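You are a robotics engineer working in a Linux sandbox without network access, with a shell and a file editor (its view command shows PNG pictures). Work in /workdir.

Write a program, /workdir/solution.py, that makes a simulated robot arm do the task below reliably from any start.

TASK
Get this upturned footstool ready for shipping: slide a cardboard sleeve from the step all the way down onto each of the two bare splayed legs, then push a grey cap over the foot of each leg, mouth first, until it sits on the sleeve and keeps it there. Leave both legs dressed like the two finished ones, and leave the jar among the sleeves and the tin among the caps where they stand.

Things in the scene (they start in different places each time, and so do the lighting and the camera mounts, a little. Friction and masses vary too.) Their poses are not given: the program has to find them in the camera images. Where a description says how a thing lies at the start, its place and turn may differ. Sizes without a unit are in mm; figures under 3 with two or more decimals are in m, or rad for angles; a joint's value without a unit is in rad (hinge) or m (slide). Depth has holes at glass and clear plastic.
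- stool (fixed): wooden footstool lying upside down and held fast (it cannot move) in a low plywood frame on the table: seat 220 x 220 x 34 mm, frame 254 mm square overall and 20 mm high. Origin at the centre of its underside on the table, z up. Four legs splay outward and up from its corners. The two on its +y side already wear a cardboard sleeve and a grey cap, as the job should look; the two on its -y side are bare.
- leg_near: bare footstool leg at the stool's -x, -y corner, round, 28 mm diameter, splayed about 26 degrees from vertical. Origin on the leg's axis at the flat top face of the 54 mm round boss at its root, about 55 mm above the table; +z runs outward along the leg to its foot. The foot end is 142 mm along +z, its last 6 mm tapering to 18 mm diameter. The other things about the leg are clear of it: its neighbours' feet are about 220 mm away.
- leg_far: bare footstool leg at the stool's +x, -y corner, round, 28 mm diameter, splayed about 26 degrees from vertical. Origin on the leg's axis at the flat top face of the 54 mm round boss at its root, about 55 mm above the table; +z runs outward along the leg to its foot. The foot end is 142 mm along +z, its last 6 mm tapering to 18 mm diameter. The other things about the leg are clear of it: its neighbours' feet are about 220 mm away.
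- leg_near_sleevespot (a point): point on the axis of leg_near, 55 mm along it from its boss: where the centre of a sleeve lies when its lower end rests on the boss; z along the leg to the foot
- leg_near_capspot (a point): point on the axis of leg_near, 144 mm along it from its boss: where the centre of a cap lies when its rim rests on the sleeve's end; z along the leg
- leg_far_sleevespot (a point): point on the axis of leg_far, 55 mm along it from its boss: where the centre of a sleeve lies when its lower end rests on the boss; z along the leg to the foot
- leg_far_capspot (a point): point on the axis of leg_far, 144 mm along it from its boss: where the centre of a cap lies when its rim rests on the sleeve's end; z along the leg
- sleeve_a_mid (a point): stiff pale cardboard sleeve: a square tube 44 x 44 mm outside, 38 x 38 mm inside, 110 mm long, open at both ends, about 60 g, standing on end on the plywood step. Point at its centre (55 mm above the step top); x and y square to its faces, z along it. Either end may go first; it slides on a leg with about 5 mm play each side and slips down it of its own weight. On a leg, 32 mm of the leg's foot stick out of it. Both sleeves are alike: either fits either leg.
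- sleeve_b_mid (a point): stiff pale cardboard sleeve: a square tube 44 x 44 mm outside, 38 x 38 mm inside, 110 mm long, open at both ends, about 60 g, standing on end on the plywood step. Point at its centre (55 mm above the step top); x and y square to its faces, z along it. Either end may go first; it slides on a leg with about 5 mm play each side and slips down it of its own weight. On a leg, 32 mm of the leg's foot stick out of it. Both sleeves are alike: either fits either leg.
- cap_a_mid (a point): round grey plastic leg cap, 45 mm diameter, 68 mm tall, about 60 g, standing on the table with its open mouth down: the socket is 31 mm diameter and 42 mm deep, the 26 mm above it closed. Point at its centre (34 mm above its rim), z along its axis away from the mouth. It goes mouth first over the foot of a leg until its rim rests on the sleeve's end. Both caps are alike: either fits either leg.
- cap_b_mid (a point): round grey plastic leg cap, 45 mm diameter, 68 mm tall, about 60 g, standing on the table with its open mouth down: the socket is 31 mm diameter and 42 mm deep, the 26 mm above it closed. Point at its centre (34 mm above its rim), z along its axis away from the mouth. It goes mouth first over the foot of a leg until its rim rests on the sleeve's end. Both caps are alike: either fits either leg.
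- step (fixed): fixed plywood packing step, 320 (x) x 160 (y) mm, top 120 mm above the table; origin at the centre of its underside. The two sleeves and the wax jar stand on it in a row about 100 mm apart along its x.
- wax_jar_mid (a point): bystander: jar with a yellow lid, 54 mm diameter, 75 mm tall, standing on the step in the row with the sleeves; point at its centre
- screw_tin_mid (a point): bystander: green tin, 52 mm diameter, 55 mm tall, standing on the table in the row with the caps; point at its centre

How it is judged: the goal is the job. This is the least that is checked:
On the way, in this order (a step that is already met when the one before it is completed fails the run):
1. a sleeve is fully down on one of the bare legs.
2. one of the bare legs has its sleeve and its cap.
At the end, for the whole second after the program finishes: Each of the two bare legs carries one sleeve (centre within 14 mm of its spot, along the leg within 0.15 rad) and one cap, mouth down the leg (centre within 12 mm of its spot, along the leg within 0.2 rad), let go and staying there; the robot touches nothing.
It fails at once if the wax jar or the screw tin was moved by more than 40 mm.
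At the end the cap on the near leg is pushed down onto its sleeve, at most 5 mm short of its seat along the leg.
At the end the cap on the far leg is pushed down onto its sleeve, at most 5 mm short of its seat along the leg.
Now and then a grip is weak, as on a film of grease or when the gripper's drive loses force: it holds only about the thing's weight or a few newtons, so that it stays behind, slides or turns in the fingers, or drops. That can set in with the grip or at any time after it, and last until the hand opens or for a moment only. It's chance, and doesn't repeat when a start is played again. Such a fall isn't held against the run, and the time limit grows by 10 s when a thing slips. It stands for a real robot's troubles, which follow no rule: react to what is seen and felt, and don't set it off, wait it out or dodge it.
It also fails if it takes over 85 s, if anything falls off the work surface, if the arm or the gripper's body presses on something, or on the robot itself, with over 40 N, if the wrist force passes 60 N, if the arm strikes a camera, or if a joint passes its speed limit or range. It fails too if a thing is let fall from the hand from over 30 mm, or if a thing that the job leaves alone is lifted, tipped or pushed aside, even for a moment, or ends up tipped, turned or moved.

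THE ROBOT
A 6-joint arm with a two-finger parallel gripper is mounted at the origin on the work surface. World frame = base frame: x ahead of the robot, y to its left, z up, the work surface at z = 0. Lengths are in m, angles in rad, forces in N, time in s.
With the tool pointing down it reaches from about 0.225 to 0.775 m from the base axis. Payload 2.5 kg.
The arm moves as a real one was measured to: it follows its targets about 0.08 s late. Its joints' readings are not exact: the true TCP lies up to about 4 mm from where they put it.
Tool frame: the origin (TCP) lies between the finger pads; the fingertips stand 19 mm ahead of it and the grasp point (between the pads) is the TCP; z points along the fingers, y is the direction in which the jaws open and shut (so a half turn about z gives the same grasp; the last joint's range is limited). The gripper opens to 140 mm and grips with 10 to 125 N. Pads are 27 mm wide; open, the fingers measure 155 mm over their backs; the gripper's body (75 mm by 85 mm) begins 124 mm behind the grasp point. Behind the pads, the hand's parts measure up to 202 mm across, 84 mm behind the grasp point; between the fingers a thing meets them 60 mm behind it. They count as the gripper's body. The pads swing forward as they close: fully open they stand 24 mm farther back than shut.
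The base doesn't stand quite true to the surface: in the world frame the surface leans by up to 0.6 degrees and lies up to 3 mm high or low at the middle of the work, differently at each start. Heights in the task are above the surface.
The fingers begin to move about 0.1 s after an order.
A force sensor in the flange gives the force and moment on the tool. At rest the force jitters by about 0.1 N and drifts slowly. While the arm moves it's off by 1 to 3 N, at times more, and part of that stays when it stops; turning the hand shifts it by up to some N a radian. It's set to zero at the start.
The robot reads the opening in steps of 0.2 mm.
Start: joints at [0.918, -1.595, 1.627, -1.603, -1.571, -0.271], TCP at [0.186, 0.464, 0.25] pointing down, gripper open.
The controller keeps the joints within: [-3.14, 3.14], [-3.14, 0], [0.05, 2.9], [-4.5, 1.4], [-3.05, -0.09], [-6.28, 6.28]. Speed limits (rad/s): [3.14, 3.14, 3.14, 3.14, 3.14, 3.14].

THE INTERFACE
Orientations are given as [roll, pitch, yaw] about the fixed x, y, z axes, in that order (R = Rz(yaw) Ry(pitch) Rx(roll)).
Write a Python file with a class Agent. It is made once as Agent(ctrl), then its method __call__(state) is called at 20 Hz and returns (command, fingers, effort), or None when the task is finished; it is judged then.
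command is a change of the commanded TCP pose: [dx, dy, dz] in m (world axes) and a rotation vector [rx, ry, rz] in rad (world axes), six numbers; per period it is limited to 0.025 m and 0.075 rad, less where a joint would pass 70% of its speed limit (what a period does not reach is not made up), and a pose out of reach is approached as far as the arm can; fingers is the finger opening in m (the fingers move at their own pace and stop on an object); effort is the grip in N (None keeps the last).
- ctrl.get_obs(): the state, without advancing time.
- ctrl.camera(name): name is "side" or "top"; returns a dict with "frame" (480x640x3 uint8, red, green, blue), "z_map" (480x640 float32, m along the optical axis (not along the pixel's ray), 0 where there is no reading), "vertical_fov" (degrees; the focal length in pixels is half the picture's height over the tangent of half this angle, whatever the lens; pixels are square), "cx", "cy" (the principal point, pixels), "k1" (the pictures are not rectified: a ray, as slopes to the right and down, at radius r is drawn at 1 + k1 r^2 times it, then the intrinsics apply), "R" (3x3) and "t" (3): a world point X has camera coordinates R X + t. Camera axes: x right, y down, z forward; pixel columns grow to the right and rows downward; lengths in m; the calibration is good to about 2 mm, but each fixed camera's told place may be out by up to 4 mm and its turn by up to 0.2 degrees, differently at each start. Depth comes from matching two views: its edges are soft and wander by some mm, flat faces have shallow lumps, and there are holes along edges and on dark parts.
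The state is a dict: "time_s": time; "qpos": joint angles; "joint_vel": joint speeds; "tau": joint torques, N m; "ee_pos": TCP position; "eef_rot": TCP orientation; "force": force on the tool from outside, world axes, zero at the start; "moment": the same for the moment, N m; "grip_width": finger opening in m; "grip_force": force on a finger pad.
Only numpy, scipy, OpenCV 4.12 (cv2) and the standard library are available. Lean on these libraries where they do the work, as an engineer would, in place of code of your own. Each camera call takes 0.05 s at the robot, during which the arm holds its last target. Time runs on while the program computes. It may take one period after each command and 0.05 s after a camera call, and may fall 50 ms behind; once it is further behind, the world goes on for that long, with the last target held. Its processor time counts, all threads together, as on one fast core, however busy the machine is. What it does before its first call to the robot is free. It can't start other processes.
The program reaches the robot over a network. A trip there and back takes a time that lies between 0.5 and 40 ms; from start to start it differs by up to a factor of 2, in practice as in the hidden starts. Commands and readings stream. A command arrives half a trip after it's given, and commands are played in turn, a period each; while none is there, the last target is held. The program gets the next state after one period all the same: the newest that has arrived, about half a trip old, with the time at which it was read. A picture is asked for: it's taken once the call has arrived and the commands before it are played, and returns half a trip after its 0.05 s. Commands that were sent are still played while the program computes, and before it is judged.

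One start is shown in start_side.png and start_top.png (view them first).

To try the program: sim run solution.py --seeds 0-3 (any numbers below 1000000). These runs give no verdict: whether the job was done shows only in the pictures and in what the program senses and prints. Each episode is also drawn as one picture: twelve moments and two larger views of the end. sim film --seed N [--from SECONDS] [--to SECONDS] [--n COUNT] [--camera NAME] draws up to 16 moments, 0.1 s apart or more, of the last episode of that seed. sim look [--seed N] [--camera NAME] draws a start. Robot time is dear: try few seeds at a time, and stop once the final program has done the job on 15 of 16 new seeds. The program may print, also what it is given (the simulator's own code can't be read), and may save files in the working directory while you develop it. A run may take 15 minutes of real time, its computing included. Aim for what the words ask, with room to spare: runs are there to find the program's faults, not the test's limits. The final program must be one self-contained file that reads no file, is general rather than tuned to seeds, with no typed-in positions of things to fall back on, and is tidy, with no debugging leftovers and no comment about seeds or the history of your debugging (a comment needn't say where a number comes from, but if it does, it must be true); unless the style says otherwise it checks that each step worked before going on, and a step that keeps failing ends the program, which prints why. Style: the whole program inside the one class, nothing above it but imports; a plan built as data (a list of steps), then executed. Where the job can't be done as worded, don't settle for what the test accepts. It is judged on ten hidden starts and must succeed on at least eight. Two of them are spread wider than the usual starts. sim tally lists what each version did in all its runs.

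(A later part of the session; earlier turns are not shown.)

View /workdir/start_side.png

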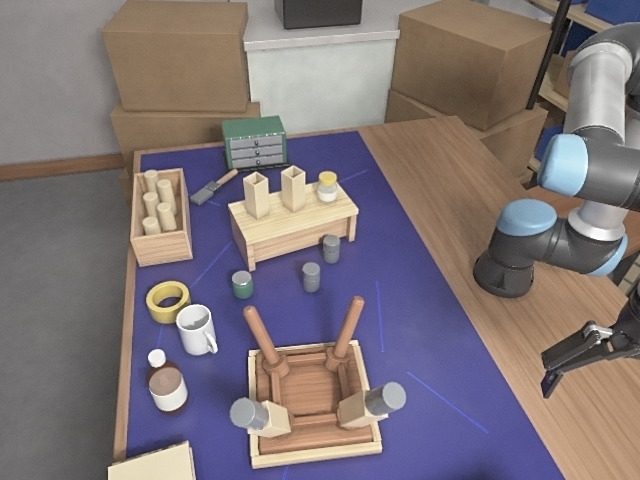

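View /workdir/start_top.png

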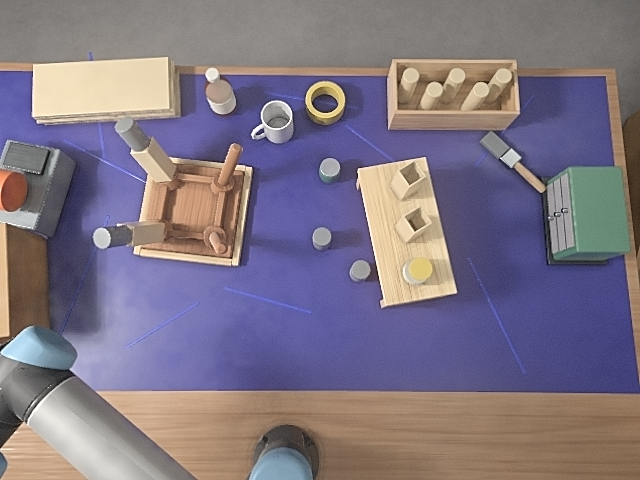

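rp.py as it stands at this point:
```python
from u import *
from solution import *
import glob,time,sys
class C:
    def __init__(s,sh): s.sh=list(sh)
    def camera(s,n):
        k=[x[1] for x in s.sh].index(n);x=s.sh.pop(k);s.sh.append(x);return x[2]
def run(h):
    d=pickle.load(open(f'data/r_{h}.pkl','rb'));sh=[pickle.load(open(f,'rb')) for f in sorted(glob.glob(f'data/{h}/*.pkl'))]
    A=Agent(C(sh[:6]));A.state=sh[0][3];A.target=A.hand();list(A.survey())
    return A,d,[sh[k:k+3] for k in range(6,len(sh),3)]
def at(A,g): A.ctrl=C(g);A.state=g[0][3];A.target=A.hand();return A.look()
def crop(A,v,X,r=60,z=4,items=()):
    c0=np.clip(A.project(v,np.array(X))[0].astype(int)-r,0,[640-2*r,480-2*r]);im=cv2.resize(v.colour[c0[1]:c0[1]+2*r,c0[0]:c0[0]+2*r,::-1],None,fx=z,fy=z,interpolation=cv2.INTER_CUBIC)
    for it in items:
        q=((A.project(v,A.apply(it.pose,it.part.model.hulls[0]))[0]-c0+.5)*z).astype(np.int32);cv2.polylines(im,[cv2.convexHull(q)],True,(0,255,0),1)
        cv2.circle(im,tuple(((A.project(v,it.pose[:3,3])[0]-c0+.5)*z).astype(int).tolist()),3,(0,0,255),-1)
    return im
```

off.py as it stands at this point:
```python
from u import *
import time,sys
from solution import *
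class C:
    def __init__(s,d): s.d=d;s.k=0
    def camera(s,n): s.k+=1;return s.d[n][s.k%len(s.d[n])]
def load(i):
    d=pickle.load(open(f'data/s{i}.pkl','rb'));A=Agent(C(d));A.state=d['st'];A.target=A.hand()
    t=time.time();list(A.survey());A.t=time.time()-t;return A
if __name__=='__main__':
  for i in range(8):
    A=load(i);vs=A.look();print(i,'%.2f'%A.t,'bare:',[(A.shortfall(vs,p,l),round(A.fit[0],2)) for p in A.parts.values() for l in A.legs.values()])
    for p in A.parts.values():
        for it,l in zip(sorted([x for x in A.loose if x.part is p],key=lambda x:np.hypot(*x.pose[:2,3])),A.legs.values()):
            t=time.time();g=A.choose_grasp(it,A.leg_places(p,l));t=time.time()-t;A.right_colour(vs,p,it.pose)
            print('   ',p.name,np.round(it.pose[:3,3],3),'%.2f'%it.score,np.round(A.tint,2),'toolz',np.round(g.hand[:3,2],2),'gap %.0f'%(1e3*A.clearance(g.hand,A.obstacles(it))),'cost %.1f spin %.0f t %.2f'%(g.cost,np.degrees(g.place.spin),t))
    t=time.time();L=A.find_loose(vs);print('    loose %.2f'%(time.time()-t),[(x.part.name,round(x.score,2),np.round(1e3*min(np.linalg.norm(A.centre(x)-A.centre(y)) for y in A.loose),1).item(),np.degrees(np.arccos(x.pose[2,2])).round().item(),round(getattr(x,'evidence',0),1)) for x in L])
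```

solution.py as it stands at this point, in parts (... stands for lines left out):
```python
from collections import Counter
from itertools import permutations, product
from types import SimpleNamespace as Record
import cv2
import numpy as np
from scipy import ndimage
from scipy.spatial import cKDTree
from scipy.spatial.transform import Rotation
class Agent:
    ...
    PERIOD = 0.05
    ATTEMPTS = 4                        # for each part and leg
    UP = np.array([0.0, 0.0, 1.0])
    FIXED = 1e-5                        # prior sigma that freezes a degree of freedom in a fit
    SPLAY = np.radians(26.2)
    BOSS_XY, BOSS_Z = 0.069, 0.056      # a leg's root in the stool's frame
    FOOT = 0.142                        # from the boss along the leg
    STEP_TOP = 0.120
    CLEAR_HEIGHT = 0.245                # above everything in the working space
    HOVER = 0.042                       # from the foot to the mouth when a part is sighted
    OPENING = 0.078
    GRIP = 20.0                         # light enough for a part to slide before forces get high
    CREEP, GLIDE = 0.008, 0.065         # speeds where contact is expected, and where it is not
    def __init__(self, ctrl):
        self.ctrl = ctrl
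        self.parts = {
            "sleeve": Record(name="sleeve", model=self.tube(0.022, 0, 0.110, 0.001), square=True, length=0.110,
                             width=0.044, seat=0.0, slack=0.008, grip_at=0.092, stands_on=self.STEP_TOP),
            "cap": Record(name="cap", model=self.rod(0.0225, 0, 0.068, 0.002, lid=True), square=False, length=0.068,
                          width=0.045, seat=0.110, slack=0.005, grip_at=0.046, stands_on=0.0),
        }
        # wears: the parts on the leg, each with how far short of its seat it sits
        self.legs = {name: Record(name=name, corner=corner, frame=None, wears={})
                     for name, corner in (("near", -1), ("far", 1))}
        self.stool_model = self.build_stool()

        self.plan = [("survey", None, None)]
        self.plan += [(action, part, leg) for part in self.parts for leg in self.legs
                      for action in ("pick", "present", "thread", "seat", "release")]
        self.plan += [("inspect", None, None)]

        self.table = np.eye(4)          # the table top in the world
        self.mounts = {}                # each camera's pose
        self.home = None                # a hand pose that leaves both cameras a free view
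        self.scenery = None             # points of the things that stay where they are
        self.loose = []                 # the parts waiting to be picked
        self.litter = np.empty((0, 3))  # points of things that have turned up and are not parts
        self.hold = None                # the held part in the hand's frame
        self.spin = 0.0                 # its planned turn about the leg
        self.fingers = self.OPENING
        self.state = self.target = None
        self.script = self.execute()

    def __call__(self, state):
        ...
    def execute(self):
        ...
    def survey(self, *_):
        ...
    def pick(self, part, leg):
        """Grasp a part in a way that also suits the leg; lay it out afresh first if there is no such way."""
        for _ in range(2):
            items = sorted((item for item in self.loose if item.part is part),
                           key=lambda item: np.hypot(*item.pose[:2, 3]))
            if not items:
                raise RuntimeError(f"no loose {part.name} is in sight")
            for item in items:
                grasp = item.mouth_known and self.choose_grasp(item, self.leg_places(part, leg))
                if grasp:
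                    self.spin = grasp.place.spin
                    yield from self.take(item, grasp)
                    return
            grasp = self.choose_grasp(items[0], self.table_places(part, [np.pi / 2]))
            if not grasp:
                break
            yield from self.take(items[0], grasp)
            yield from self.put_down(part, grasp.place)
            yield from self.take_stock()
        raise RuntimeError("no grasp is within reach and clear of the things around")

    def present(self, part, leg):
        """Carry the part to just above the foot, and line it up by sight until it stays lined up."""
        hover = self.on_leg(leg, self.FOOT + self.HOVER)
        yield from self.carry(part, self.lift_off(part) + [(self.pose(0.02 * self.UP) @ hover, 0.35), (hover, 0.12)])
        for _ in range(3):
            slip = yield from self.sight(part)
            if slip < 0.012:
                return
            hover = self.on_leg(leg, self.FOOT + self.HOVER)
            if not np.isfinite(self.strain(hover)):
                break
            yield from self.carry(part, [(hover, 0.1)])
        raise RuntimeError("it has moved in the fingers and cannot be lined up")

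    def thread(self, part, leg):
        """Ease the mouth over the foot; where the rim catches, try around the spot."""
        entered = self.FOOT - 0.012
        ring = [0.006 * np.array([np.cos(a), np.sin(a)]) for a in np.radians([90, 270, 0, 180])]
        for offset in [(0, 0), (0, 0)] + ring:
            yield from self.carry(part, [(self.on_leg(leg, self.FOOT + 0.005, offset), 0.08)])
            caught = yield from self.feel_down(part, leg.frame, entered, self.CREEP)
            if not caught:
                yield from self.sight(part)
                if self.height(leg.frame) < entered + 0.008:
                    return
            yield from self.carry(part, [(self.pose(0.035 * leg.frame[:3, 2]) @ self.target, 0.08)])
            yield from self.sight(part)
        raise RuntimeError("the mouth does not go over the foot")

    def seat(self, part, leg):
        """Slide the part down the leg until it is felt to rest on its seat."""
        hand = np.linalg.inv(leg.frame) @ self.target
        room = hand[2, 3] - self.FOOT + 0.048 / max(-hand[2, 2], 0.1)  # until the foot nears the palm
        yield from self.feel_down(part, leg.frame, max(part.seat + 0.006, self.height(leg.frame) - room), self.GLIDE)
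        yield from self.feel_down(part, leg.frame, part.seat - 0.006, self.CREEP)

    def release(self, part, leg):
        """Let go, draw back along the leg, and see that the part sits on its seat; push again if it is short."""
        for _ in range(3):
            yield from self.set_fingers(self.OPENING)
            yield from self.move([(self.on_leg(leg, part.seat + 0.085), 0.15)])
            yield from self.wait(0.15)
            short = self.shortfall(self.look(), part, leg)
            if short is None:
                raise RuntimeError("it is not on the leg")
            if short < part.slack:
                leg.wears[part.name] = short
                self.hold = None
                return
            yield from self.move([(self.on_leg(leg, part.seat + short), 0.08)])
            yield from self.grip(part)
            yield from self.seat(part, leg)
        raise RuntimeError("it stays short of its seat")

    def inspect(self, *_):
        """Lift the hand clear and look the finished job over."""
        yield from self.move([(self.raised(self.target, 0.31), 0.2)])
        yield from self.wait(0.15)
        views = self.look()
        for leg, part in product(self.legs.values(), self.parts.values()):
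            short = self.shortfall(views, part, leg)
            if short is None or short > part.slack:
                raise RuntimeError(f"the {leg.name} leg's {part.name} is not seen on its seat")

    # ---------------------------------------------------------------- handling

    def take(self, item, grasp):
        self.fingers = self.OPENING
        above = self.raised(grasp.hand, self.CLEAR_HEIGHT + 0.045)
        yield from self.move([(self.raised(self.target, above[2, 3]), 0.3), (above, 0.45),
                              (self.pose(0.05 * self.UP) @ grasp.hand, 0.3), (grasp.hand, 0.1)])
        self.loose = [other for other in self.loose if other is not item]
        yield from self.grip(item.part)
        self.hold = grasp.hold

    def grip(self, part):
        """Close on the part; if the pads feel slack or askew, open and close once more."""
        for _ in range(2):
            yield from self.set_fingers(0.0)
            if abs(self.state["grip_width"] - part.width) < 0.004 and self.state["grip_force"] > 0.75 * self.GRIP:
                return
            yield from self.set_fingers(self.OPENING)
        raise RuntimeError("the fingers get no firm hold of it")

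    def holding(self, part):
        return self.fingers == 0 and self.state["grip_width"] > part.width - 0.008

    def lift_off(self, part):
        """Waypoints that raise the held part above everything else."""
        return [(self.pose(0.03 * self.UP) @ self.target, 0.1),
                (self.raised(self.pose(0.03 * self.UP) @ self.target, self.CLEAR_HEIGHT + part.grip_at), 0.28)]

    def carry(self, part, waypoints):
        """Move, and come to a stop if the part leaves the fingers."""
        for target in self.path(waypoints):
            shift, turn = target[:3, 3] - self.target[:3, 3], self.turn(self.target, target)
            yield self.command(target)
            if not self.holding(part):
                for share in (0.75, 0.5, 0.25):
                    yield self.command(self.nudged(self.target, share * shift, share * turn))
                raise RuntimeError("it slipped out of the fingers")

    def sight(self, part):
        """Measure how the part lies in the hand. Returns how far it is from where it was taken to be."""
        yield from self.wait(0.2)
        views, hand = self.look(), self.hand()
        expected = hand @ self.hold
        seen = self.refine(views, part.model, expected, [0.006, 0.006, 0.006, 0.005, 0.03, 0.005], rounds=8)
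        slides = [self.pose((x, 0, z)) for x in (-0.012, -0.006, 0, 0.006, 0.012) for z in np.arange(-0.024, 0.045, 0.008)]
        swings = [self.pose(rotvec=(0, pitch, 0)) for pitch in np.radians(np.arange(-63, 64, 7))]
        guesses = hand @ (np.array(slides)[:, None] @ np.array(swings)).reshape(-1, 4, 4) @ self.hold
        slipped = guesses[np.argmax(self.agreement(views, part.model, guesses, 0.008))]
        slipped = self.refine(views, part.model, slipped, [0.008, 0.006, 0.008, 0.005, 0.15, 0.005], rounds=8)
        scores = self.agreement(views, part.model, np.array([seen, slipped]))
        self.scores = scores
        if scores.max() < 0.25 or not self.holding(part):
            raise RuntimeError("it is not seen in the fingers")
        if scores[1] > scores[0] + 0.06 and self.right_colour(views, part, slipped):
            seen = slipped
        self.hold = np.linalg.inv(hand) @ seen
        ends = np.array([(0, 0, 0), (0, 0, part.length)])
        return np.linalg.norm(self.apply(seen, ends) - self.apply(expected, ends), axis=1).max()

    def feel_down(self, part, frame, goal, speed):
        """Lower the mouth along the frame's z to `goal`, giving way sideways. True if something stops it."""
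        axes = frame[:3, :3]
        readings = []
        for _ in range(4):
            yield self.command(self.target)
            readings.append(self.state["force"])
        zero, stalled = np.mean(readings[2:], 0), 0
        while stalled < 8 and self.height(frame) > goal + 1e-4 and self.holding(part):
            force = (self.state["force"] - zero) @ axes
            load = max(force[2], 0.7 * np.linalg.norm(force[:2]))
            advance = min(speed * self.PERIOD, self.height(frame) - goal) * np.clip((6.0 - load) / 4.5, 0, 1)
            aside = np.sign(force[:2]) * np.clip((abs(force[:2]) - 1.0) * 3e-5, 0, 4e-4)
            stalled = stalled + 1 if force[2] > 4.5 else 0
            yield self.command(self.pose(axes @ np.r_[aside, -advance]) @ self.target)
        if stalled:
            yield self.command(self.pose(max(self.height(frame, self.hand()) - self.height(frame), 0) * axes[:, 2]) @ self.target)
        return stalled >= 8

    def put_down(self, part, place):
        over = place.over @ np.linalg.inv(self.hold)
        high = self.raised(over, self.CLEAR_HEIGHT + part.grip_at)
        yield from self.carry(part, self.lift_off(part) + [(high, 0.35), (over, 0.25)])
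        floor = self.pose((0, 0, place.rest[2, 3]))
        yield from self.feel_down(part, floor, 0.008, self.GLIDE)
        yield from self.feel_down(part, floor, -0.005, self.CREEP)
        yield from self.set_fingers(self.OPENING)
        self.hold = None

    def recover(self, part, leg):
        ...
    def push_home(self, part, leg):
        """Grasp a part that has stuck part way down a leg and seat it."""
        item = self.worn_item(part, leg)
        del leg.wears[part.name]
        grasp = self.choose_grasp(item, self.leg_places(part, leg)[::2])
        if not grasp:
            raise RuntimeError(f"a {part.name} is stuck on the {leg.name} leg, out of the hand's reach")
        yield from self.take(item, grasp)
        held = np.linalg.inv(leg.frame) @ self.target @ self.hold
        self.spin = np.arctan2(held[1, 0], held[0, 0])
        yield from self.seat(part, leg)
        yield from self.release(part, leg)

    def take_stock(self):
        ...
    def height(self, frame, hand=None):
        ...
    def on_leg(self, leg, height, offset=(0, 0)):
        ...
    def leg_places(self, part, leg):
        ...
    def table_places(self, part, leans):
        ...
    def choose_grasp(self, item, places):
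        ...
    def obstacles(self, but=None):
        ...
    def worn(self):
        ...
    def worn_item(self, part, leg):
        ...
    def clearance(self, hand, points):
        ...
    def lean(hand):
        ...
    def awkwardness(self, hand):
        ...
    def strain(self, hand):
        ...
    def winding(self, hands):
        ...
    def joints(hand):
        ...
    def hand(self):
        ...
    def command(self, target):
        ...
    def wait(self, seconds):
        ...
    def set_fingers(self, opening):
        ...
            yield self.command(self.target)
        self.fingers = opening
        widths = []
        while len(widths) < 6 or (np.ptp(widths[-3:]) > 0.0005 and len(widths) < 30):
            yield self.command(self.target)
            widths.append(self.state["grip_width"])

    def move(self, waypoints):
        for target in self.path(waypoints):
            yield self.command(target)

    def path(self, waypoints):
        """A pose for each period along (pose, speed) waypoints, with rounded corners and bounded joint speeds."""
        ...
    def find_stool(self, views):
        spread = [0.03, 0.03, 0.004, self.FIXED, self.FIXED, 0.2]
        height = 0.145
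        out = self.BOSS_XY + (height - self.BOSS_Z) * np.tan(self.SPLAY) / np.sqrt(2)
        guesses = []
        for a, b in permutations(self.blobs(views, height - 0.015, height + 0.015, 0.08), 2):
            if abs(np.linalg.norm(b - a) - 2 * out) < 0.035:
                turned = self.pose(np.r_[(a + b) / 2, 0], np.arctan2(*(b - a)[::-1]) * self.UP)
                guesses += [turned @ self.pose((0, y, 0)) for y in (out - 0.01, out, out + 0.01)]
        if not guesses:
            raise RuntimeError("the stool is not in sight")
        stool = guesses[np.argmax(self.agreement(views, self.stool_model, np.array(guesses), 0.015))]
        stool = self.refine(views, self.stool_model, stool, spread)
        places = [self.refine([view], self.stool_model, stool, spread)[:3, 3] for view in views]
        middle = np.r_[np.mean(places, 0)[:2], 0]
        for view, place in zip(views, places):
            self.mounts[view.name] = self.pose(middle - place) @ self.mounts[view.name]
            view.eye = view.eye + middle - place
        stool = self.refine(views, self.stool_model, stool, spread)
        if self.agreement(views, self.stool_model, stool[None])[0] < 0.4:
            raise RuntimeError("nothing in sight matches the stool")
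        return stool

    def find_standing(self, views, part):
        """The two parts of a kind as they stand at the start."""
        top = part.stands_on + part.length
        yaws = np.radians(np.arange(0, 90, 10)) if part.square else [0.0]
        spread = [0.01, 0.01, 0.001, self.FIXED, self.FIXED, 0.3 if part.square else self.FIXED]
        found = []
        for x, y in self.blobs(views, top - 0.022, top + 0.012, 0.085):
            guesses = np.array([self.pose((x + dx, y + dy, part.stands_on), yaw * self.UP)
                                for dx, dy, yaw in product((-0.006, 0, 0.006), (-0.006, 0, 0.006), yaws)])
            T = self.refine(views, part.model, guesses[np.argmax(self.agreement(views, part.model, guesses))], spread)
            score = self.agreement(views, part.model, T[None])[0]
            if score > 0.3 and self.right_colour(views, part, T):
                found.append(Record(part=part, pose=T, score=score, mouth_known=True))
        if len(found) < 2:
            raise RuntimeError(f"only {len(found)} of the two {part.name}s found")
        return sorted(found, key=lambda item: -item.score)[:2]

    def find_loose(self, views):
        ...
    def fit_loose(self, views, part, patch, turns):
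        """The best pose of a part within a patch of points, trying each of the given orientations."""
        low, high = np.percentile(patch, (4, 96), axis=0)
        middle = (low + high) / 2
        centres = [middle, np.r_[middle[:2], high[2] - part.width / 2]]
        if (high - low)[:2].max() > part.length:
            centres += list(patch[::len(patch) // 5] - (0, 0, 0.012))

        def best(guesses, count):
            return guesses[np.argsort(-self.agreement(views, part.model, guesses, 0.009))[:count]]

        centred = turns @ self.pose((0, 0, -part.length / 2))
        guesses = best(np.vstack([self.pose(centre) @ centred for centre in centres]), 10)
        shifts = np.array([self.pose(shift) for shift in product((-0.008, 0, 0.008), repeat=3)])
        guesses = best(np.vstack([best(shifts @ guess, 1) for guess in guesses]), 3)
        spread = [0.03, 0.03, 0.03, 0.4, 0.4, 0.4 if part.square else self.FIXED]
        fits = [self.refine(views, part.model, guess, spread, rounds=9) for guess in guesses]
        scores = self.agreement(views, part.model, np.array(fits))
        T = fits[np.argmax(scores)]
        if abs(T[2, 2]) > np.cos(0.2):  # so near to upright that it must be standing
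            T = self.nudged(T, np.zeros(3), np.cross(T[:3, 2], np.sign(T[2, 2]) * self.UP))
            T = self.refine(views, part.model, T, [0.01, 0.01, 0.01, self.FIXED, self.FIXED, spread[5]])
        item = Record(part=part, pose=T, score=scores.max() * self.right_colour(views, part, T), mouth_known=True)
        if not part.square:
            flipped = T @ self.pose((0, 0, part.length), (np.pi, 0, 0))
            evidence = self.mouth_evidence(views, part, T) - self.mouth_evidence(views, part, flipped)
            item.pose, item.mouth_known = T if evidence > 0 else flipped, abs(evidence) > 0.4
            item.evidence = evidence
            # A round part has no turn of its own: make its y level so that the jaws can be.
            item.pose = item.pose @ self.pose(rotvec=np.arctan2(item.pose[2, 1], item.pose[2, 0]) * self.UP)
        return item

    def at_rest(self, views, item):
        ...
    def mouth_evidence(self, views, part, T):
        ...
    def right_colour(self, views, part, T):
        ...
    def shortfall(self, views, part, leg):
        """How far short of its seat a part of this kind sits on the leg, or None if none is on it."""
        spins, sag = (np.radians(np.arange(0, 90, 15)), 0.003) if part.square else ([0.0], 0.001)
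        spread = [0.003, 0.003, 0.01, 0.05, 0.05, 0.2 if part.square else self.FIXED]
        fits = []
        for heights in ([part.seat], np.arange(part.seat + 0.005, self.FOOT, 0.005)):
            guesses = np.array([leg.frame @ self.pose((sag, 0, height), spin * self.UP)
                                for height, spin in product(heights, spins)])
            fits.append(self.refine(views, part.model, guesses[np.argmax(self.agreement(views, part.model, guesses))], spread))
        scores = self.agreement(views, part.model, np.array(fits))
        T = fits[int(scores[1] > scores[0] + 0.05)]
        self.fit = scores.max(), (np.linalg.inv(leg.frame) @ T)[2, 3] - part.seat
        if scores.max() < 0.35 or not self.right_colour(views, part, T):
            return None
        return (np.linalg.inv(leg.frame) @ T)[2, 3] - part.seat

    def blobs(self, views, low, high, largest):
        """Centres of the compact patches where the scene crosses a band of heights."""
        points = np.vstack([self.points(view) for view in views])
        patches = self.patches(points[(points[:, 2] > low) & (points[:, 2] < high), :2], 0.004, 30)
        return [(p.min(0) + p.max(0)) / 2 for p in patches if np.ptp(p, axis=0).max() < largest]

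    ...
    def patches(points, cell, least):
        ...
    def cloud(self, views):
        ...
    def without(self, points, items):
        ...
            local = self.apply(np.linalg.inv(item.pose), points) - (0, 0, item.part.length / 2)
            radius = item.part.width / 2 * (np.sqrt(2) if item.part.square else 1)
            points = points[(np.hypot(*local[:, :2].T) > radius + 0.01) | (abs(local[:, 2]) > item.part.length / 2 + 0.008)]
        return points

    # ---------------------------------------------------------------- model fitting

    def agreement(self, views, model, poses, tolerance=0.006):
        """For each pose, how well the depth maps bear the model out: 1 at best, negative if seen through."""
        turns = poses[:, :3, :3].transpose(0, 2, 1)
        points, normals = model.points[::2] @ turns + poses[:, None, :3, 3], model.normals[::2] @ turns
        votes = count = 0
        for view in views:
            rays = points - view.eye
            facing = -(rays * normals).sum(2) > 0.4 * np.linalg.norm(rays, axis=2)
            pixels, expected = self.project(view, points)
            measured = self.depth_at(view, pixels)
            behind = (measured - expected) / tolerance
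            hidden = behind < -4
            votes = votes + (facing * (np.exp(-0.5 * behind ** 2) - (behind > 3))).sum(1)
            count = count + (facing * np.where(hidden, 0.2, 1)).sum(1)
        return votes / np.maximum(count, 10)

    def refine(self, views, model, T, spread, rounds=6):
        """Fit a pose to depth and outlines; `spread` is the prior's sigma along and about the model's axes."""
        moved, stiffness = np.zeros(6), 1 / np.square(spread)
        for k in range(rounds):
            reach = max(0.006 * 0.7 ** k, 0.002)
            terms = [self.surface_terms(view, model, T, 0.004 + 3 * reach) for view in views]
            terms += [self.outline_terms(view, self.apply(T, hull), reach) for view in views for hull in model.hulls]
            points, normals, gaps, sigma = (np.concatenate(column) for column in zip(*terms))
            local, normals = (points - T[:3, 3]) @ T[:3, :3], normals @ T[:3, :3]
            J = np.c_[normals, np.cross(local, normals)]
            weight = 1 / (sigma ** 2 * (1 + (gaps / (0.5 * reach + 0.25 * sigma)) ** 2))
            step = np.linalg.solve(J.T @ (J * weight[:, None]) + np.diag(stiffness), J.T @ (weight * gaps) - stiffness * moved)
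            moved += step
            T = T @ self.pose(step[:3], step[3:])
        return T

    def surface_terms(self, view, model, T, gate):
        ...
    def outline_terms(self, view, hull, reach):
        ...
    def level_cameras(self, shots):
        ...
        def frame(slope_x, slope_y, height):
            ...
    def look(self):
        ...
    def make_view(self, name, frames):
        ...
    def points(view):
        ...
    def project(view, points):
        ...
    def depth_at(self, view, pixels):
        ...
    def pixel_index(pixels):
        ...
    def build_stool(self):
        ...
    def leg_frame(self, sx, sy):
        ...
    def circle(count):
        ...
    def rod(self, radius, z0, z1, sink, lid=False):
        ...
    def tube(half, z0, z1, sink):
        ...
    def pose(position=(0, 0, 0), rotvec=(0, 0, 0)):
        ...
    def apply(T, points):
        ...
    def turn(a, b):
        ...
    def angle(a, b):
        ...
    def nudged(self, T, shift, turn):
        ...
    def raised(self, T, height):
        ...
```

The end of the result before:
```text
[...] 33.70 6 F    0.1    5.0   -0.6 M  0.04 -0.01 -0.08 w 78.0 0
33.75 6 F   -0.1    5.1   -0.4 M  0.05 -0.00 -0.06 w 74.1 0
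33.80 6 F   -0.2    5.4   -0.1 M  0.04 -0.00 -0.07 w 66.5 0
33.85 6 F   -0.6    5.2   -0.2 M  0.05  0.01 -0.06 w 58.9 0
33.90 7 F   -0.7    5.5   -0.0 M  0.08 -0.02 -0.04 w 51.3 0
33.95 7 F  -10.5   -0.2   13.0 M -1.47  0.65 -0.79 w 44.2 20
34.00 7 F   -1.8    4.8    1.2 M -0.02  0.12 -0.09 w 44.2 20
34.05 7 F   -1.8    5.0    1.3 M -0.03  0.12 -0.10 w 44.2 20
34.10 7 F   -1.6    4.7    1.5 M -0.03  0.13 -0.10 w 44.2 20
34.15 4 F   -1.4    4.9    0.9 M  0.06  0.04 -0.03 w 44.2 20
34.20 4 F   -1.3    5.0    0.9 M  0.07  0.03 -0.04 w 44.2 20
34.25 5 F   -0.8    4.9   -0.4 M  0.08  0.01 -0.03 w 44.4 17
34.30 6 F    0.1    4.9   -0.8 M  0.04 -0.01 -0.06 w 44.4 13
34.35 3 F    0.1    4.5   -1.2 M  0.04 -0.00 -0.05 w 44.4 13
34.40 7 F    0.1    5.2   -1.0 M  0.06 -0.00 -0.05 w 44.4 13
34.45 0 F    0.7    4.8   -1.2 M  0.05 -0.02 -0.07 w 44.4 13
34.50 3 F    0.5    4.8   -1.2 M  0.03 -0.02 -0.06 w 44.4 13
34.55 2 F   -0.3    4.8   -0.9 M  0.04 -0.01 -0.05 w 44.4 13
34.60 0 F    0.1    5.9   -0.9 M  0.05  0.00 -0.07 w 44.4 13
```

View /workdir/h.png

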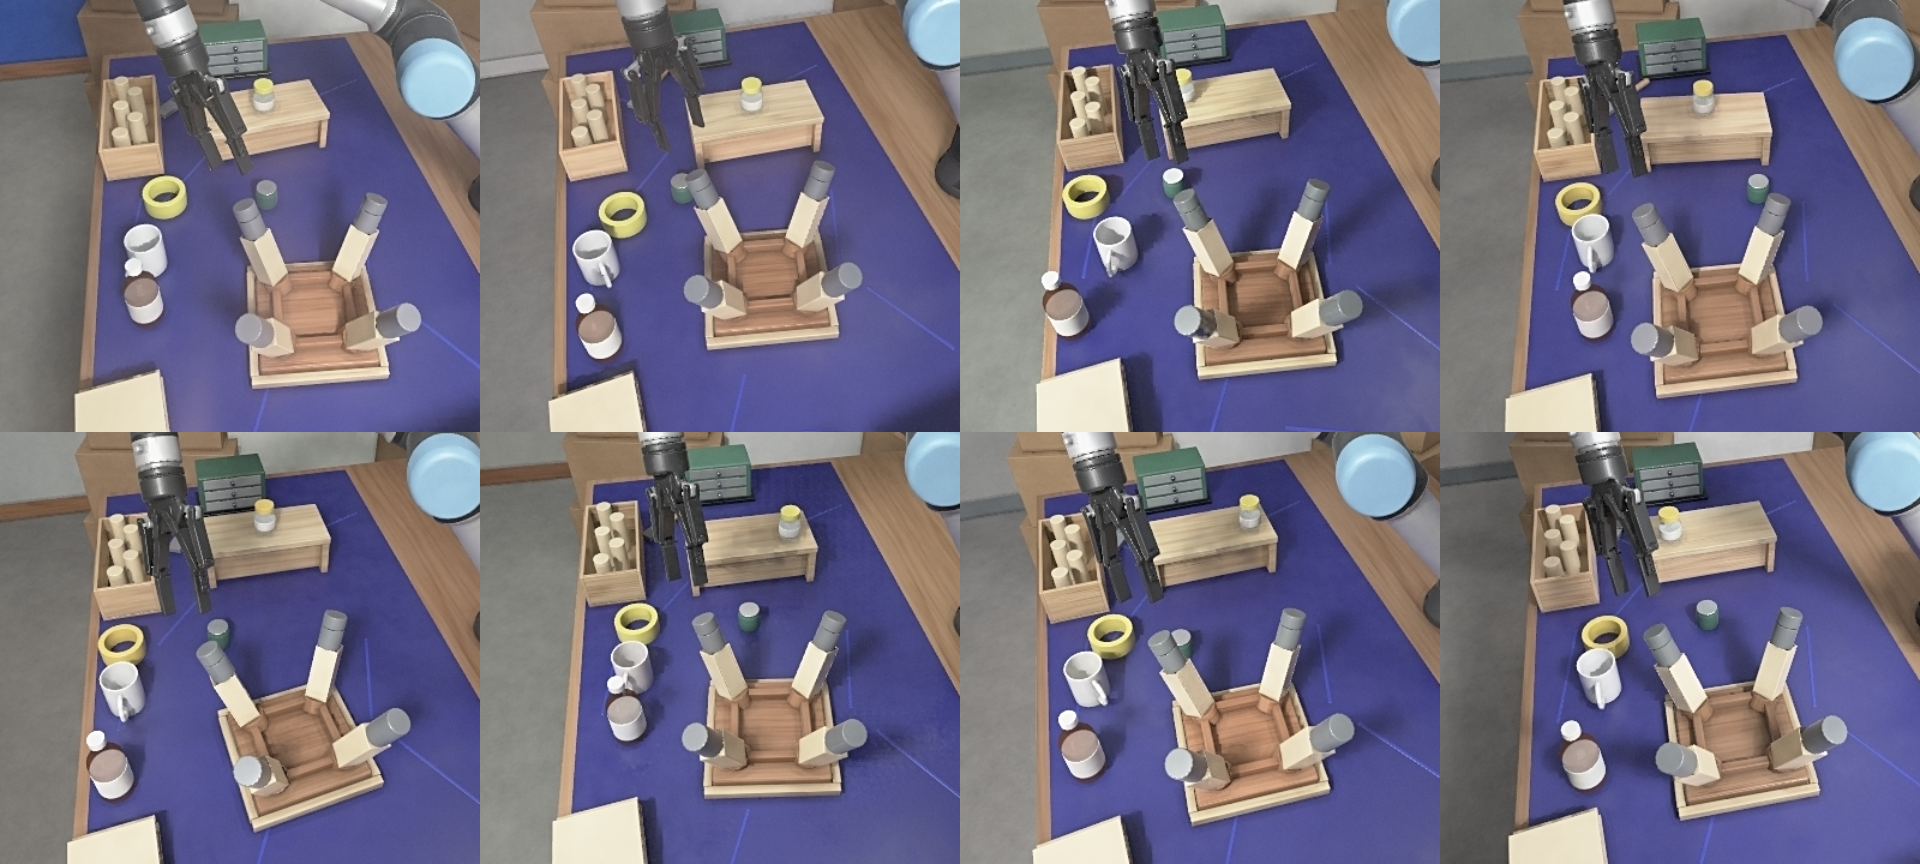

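```bash
cd /workdir; cat > t3.py <<'E'
from rp import *
T=[]
for h in ['77e007','016cbf','07040a','258e3d','2e77e9','d3193f','d13073','c3ef2f']:
    A,d,G=run(h);vs=A.look();S=[x for x in A.loose if x.part.square]
    print(h,[(x.pose[:2,3].round(3).tolist(),round(float(np.degrees(np.arctan2(x.pose[1,0],x.pose[0,0])))%90),round(float(x.score),2)) for x in S])
    T.append(np.vstack([crop(A,v,x.pose[:3,3]+[0,0,.07],30,4,[x]) for x in S for v in vs]))
cv2.imwrite('h.png',np.hstack(T))
E
python3 t3.py
```

View /workdir/h.png

```text
77e007 [([0.615, -0.37], 0, 0.86), ([0.41, -0.375], 43, 0.38)]
016cbf [([0.635, -0.307], 87, 0.81), ([0.433, -0.32], 32, 0.76)]
07040a [([0.573, -0.28], 89, 0.89), ([0.378, -0.26], 17, 0.71)]
258e3d [([0.533, -0.296], 2, 0.95), ([0.44, -0.302], 87, 0.94)]
2e77e9 [([0.62, -0.298], 12, 0.9), ([0.437, -0.259], 77, 0.82)]
d3193f [([0.622, -0.292], 20, 0.93), ([0.521, -0.32], 18, 0.85)]
d13073 [([0.62, -0.34], 10, 0.96), ([0.527, -0.361], 29, 0.78)]
c3ef2f [([0.51, -0.33], 63, 0.75), ([0.414, -0.354], 10, 0.7)]
```

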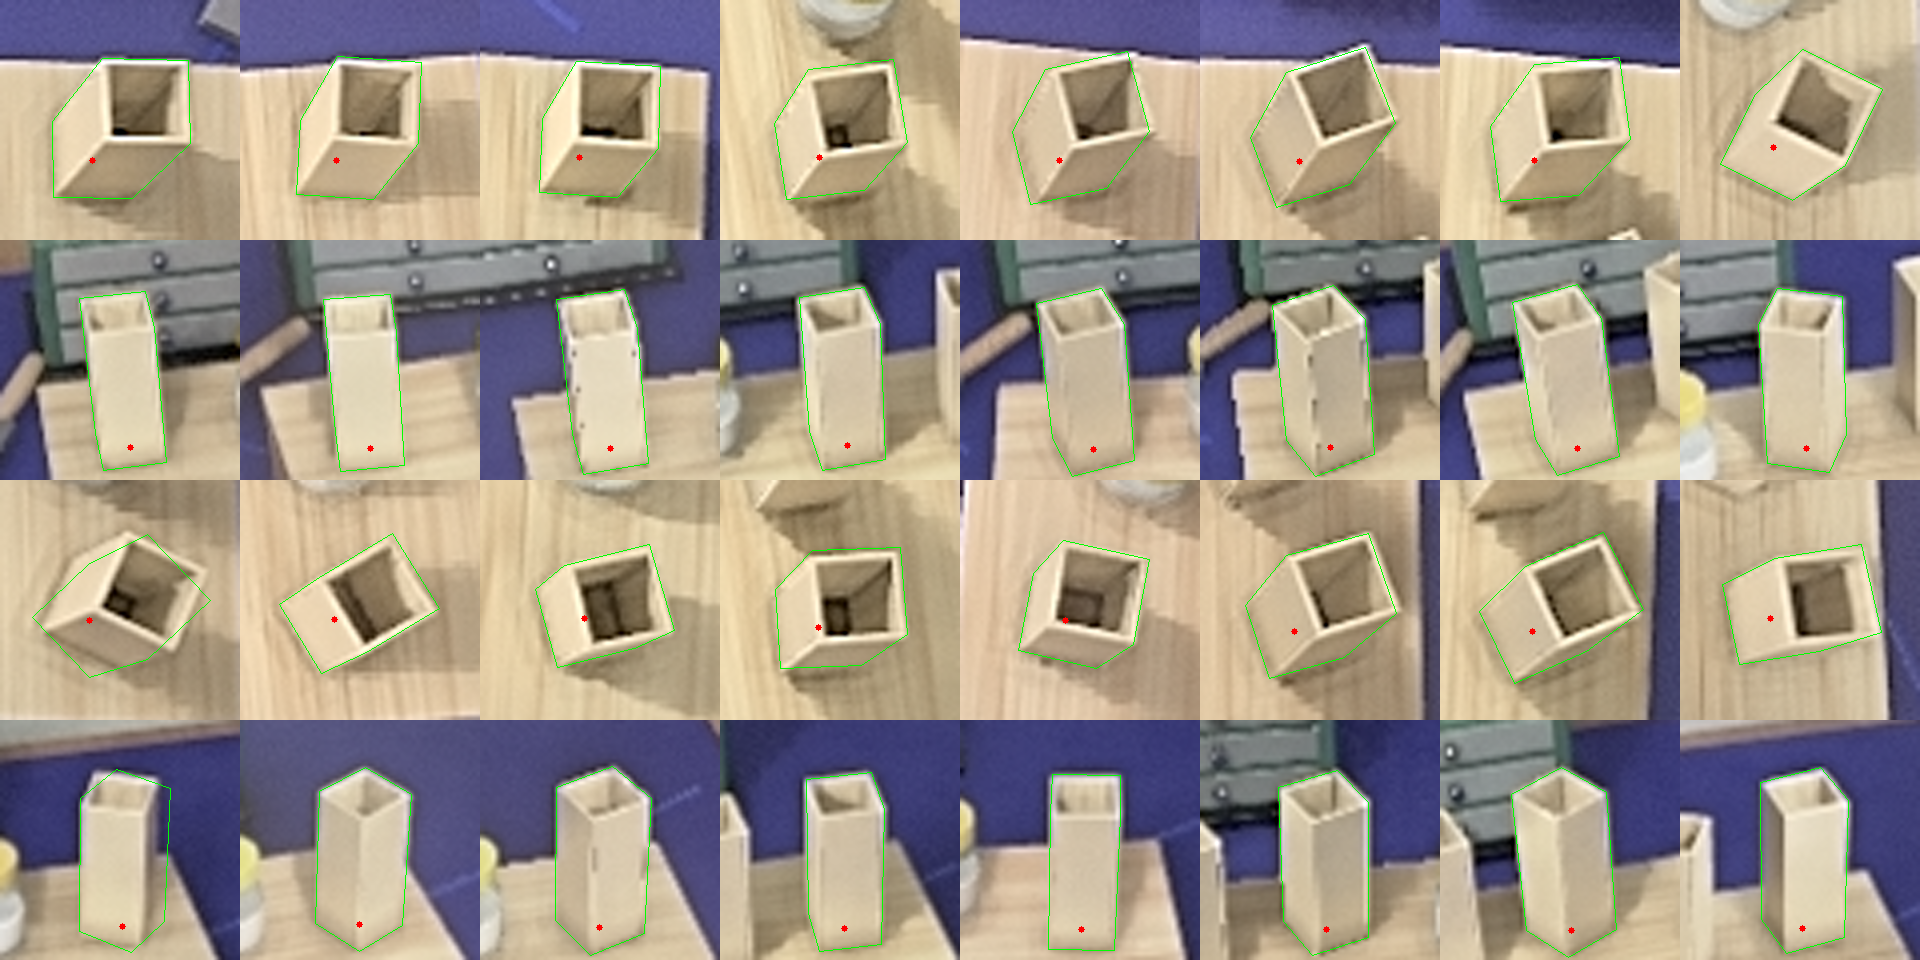

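```bash
cd /workdir; python3 - <<'E'
s=open('solution.py').read()
def rep(a,b,new):
    global s
    i=s.index(a);j=s.index(b,i);s=s[:i]+new+s[j:]
def sub(a,b):
    global s
    assert a in s,a
    s=s.replace(a,b)
rep("        yaws = np.radians(np.arange(0, 90, 10)) if","            if score > 0.3 and",'''        yaws = np.radians(np.arange(0, 90, 15)) if part.square else [0.0]
        spread = [0.01, 0.01, 0.001, self.FIXED, self.FIXED, 0.3 if part.square else self.FIXED]
        shifts = np.array([self.pose((dx, dy, 0)) for dx, dy in product(np.linspace(-0.016, 0.016, 9), repeat=2)])
        found = []
        for x, y in self.blobs(views, top - 0.022, top + 0.012, 0.095):
            guesses = [self.likeliest(views, part.model, shifts @ self.pose((x, y, part.stands_on), yaw * self.UP))[0]
                       for yaw in yaws]
            T, score = self.best_fit(views, part.model, guesses, spread)
''')
rep("\n        def best(guesses, count):","        if abs(T[2, 2]) > np.cos(0.2)",'''        centred = turns @ self.pose((0, 0, -part.length / 2))
        guesses = self.likeliest(views, part.model, np.vstack([self.pose(centre) @ centred for centre in centres]), 10)
        shifts = np.array([self.pose(shift) for shift in product((-0.008, 0, 0.008), repeat=3)])
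        guesses = np.vstack([self.likeliest(views, part.model, shifts @ guess) for guess in guesses])
        spread = [0.03, 0.03, 0.03, 0.4, 0.4, 0.4 if part.square else self.FIXED]
        T, score = self.best_fit(views, part.model, self.likeliest(views, part.model, guesses, 4), spread)
''')
sub("score=scores.max() * self.right_colour","score=score * self.right_colour")
rep("        fits = []\n        for heights in","    def blobs(",'''        fits = []
        for heights in ([part.seat], np.arange(part.seat + 0.005, self.FOOT, 0.005)):
            guesses = np.array([leg.frame @ self.pose((sag, 0, height), spin * self.UP)
                                for height, spin in product(heights, spins)])
            fits.append(self.best_fit(views, part.model, self.likeliest(views, part.model, guesses, 2), spread))
        seated, stuck = fits
        T, score = stuck if stuck[1] > seated[1] + 0.05 else seated
        self.fit = score, (np.linalg.inv(leg.frame) @ T)[2, 3] - part.seat
        if score < 0.35 or not self.right_colour(views, part, T):
            return None
        return (np.linalg.inv(leg.frame) @ T)[2, 3] - part.seat

''')
sub('''    def refine(self, views, model, T, spread, rounds=6):''','''    def likeliest(self, views, model, poses, count=1):
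        """The rough poses that agree best with the depth maps."""
        return poses[np.argsort(-self.agreement(views, model, poses, 0.008))[:count]]

    def best_fit(self, views, model, guesses, spread):
        """Refine each guess; returns the best pose and its agreement."""
        fits = np.array([self.refine(views, model, guess, spread) for guess in guesses])
        scores = self.agreement(views, model, fits)
        return fits[np.argmax(scores)], scores.max()

    def refine(self, views, model, T, spread, rounds=8):''')
sub('''        stool = guesses[np.argmax(self.agreement(views, self.stool_model, np.array(guesses), 0.015))]
        stool = self.refine(views, self.stool_model, stool, spread)
''','''        stool, _ = self.best_fit(views, self.stool_model, self.likeliest(views, self.stool_model, np.array(guesses), 3), spread)
''')
sub('''                guesses += [turned @ self.pose((0, y, 0)) for y in (out - 0.01, out, out + 0.01)]''','''                guesses += [turned @ self.pose((dx, out + dy, 0), yaw * self.UP)
                            for dx, dy, yaw in product((-0.008, 0, 0.008), (-0.016, -0.008, 0, 0.008), (-0.05, 0, 0.05))]''')
rep("    def sight(self, part):","    def feel_down(",'''    def sight(self, part, ignore=0.0):
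        """Measure how the part lies in the hand. Returns how far it is from where it was taken to be."""
        yield from self.wait(0.2)
        views, hand = self.look(), self.hand()
        expected = hand @ self.hold
        seen, score = self.best_fit(views, part.model, [expected], [0.006, 0.006, 0.006, 0.005, 0.03, 0.005])
        slides = [self.pose((x, 0, z)) for x, z in product(np.linspace(-0.012, 0.012, 5), np.linspace(-0.024, 0.04, 9))]
        swings = [self.pose(rotvec=(0, pitch, 0)) for pitch in np.radians(np.arange(-63, 64, 7))]
        guesses = hand @ (np.array(slides)[:, None] @ np.array(swings)).reshape(-1, 4, 4) @ self.hold
        slipped, slipped_score = self.best_fit(views, part.model, self.likeliest(views, part.model, guesses, 2),
                                               [0.008, 0.006, 0.008, 0.005, 0.15, 0.005])
        self.scores = score, slipped_score
        if slipped_score > score + 0.06 and self.right_colour(views, part, slipped):
            seen, score = slipped, slipped_score
        if score < 0.25 or not self.holding(part):
            raise RuntimeError("it is not seen in the fingers")
        ends = np.array([(0, 0, 0), (0, 0, part.length)])
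        change = np.linalg.norm(self.apply(seen, ends) - self.apply(expected, ends), axis=1).max()
        if change > ignore:
            self.hold = np.linalg.inv(hand) @ seen
        return change

''')
sub('''                yield from self.sight(part)
                if self.height''','''                yield from self.sight(part, ignore=0.005)
                if self.height''')
sub("max(part.seat + 0.006, self","max(part.seat + 0.007, self")
rep("    def take(self, item, grasp):","    def sight(",'''    def take(self, item, grasp):
        """Come down on a part from above and close the fingers on it."""
        self.fingers = self.OPENING
        above = self.raised(grasp.hand, self.CLEAR_HEIGHT + 0.045)
        yield from self.move([(self.raised(self.target, above[2, 3]), 0.3), (above, 0.45),
                              (self.pose(0.05 * self.UP) @ grasp.hand, 0.3), (grasp.hand, 0.1)])
        self.loose = [other for other in self.loose if other is not item]
        yield from self.grip(item.part)
        self.hold = grasp.hold

    def grip(self, part):
        """Close on the part; if the pads feel slack or askew, open and close once more."""
        for _ in range(2):
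            yield from self.set_fingers(0.0)
            if abs(self.state["grip_width"] - part.width) < 0.004 and not self.slack():
                return
            yield from self.set_fingers(self.OPENING)
        raise RuntimeError("the fingers get no firm hold of it")

    def lift(self, part):
        """Raise the part above everything else. If the grip goes slack while it is still low, set it back and regrip."""
        start, floor = self.target, self.pose((self.target @ self.hold)[:3, 3])
        low = self.pose(0.03 * self.UP) @ start
        rise = [(low, 0.1), (self.raised(low, self.CLEAR_HEIGHT + part.grip_at), 0.3)]
        for _ in range(3):
            if (yield from self.move(rise, lambda: not self.holding(part) or (self.slack() and self.height(floor) < 0.03))):
                return
            if not self.holding(part):
                raise RuntimeError("it slipped out of the fingers")
            yield from self.feel_down(part, floor, 0.0, 2 * self.CREEP)
            yield from self.set_fingers(self.OPENING)
            yield from self.move([(start, 0.05)])
            yield from self.grip(part)
        raise RuntimeError("the grip keeps going slack")

    def carry(self, part, waypoints):
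        if not (yield from self.move(waypoints, lambda: not self.holding(part))):
            raise RuntimeError("it slipped out of the fingers")

    def holding(self, part):
        return self.fingers == 0 and self.state["grip_width"] > part.width - 0.008

    def slack(self):
        return self.state["grip_force"] < 0.75 * self.GRIP

''')
rep("    def move(self, waypoints):","    def path(",'''    def move(self, waypoints, must_stop=lambda: False):
        """Follow the waypoints. Returns False if `must_stop` brought the hand to a halt on the way."""
        for target in self.path(waypoints):
            shift, turn = target[:3, 3] - self.target[:3, 3], self.turn(self.target, target)
            yield self.command(target)
            if must_stop():
                for share in (0.75, 0.5, 0.25):
                    yield self.command(self.nudged(self.target, share * shift, share * turn))
                return False
        return True

''')
sub('''                    yield from self.take(item, grasp)
                    return''','''                    yield from self.take(item, grasp)
                    yield from self.lift(part)
                    return''')
sub('''            yield from self.take(items[0], grasp)
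''','''            yield from self.take(items[0], grasp)
            yield from self.lift(part)
''')
sub("self.lift_off(part) + [(self.pose(0.02","[(self.pose(0.02")
sub('''        high = self.raised(over, self.CLEAR_HEIGHT + part.grip_at)
        yield from self.carry(part, self.lift_off(part) + [(high, 0.35), (over, 0.25)])
''','''        high = self.CLEAR_HEIGHT + part.grip_at
        yield from self.carry(part, [(self.raised(self.target, high), 0.2), (self.raised(over, high), 0.35), (over, 0.25)])
''')
sub("            if slip < 0.012:","            if slip < 0.015:")
s=s.replace("part.slack","part.tolerance").replace("slack=0.00","tolerance=0.00")
open('solution.py','w').write(s)
E
OMP_NUM_THREADS=1 python3 t3.py; cat > t4.py <<'E'
import off,rp
from rp import *
As=[off.load(i) for i in range(8)]+[run(h)[0] for h in ['77e007','016cbf','07040a','258e3d','2e77e9','d3193f','d13073','c3ef2f','94bfa9']]
for A in As:
    vs=A.look();st=A.legs['near'].frame@np.linalg.inv(A.leg_frame(-1,-1))
    t=time.time();L,lit=A.find_loose(vs);t=time.time()-t
    e=[]
    for x in A.loose:
        y=min(L,key=lambda y:np.linalg.norm(y.pose[:2,3]-x.pose[:2,3]));a=np.degrees(np.arctan2(*(np.linalg.inv(x.pose)@y.pose)[1::-1,0]))
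        e.append((round(float(x.score),2),round(1e3*float(np.linalg.norm(y.pose[:2,3]-x.pose[:2,3])),1),round((a+45)%90-45) if x.part.square else ''))
    print('%.2f %.2f stool %.2f'%(getattr(A,'t',0),t,A.agreement(vs,A.stool_model,st[None])[0]),len(L),e)
E
OMP_NUM_THREADS=1 python3 t4.py
```

```text
77e007 [([0.414, -0.378], 64, 0.92), ([0.615, -0.37], 0, 0.89)]
016cbf [([0.635, -0.307], 86, 0.89), ([0.433, -0.32], 31, 0.74)]
07040a [([0.573, -0.28], 85, 0.9), ([0.376, -0.26], 1, 0.82)]
258e3d [([0.533, -0.296], 2, 0.95), ([0.441, -0.303], 88, 0.92)]
2e77e9 [([0.62, -0.299], 12, 0.9), ([0.437, -0.258], 79, 0.86)]
d3193f [([0.622, -0.292], 22, 0.95), ([0.521, -0.32], 18, 0.83)]
d13073 [([0.62, -0.34], 10, 0.96), ([0.527, -0.36], 28, 0.8)]
c3ef2f [([0.51, -0.33], 63, 0.75), ([0.414, -0.354], 9, 0.7)]
0.61 0.43 stool 0.85 4 [(0.89, 0.4, 0), (0.88, 0.4, 0), (0.91, 0.0, ''), (0.77, 0.3, '')]
0.60 0.44 stool 0.89 4 [(0.95, 0.4, 2), (0.88, 1.0, 1), (0.88, 0.3, ''), (0.87, 0.1, '')]
0.62 0.44 stool 0.86 4 [(0.87, 2.2, 14), (0.82, 1.4, 3), (0.94, 0.0, ''), (0.93, 0.2, '')]
0.64 0.44 stool 0.87 4 [(0.95, 0.6, 2), (0.93, 2.5, -7), (0.93, 0.1, ''), (0.91, 0.1, '')]
0.62 0.44 stool 0.88 4 [(0.95, 1.5, -1), (0.95, 2.8, -3), (0.9, 0.1, ''), (0.9, 0.1, '')]
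0.62 0.44 stool 0.85 4 [(0.96, 0.2, 0), (0.9, 4.2, 0), (0.93, 0.2, ''), (0.92, 0.2, '')]
0.62 0.44 stool 0.85 4 [(0.88, 0.9, 0), (0.73, 0.6, 1), (0.92, 0.3, ''), (0.87, 0.1, '')]
0.64 0.44 stool 0.87 4 [(0.91, 0.2, -1), (0.9, 0.1, 0), (0.93, 0.1, ''), (0.86, 0.1, '')]
0.00 0.45 stool 0.88 4 [(0.92, 0.4, 0), (0.89, 0.2, 0), (0.91, 0.2, ''), (0.9, 0.1, '')]
0.00 0.46 stool 0.89 4 [(0.89, 0.1, 0), (0.74, 0.4, 0), (0.92, 0.4, ''), (0.91, 0.1, '')]
0.00 0.45 stool 0.88 4 [(0.9, 0.4, 4), (0.82, 2.2, 16), (0.93, 0.1, ''), (0.91, 0.2, '')]
0.00 0.46 stool 0.88 4 [(0.95, 2.9, -22), (0.92, 0.4, 0), (0.88, 0.2, ''), (0.83, 0.0, '')]
0.00 0.45 stool 0.88 4 [(0.9, 0.2, 0), (0.86, 0.3, -2), (0.89, 0.1, ''), (0.86, 0.1, '')]
0.00 0.45 stool 0.87 4 [(0.95, 1.3, -2), (0.83, 0.3, 0), (0.93, 0.2, ''), (0.9, 0.2, '')]
0.00 0.45 stool 0.86 4 [(0.96, 0.1, 0), (0.8, 0.2, 1), (0.92, 0.1, ''), (0.88, 0.3, '')]
0.00 0.45 stool 0.84 4 [(0.75, 0.1, 0), (0.7, 1.3, 4), (0.88, 0.3, ''), (0.88, 0.1, '')]
0.00 0.46 stool 0.84 4 [(0.96, 0.7, -1), (0.92, 0.2, -1), (0.92, 0.2, ''), (0.9, 0.2, '')]
```

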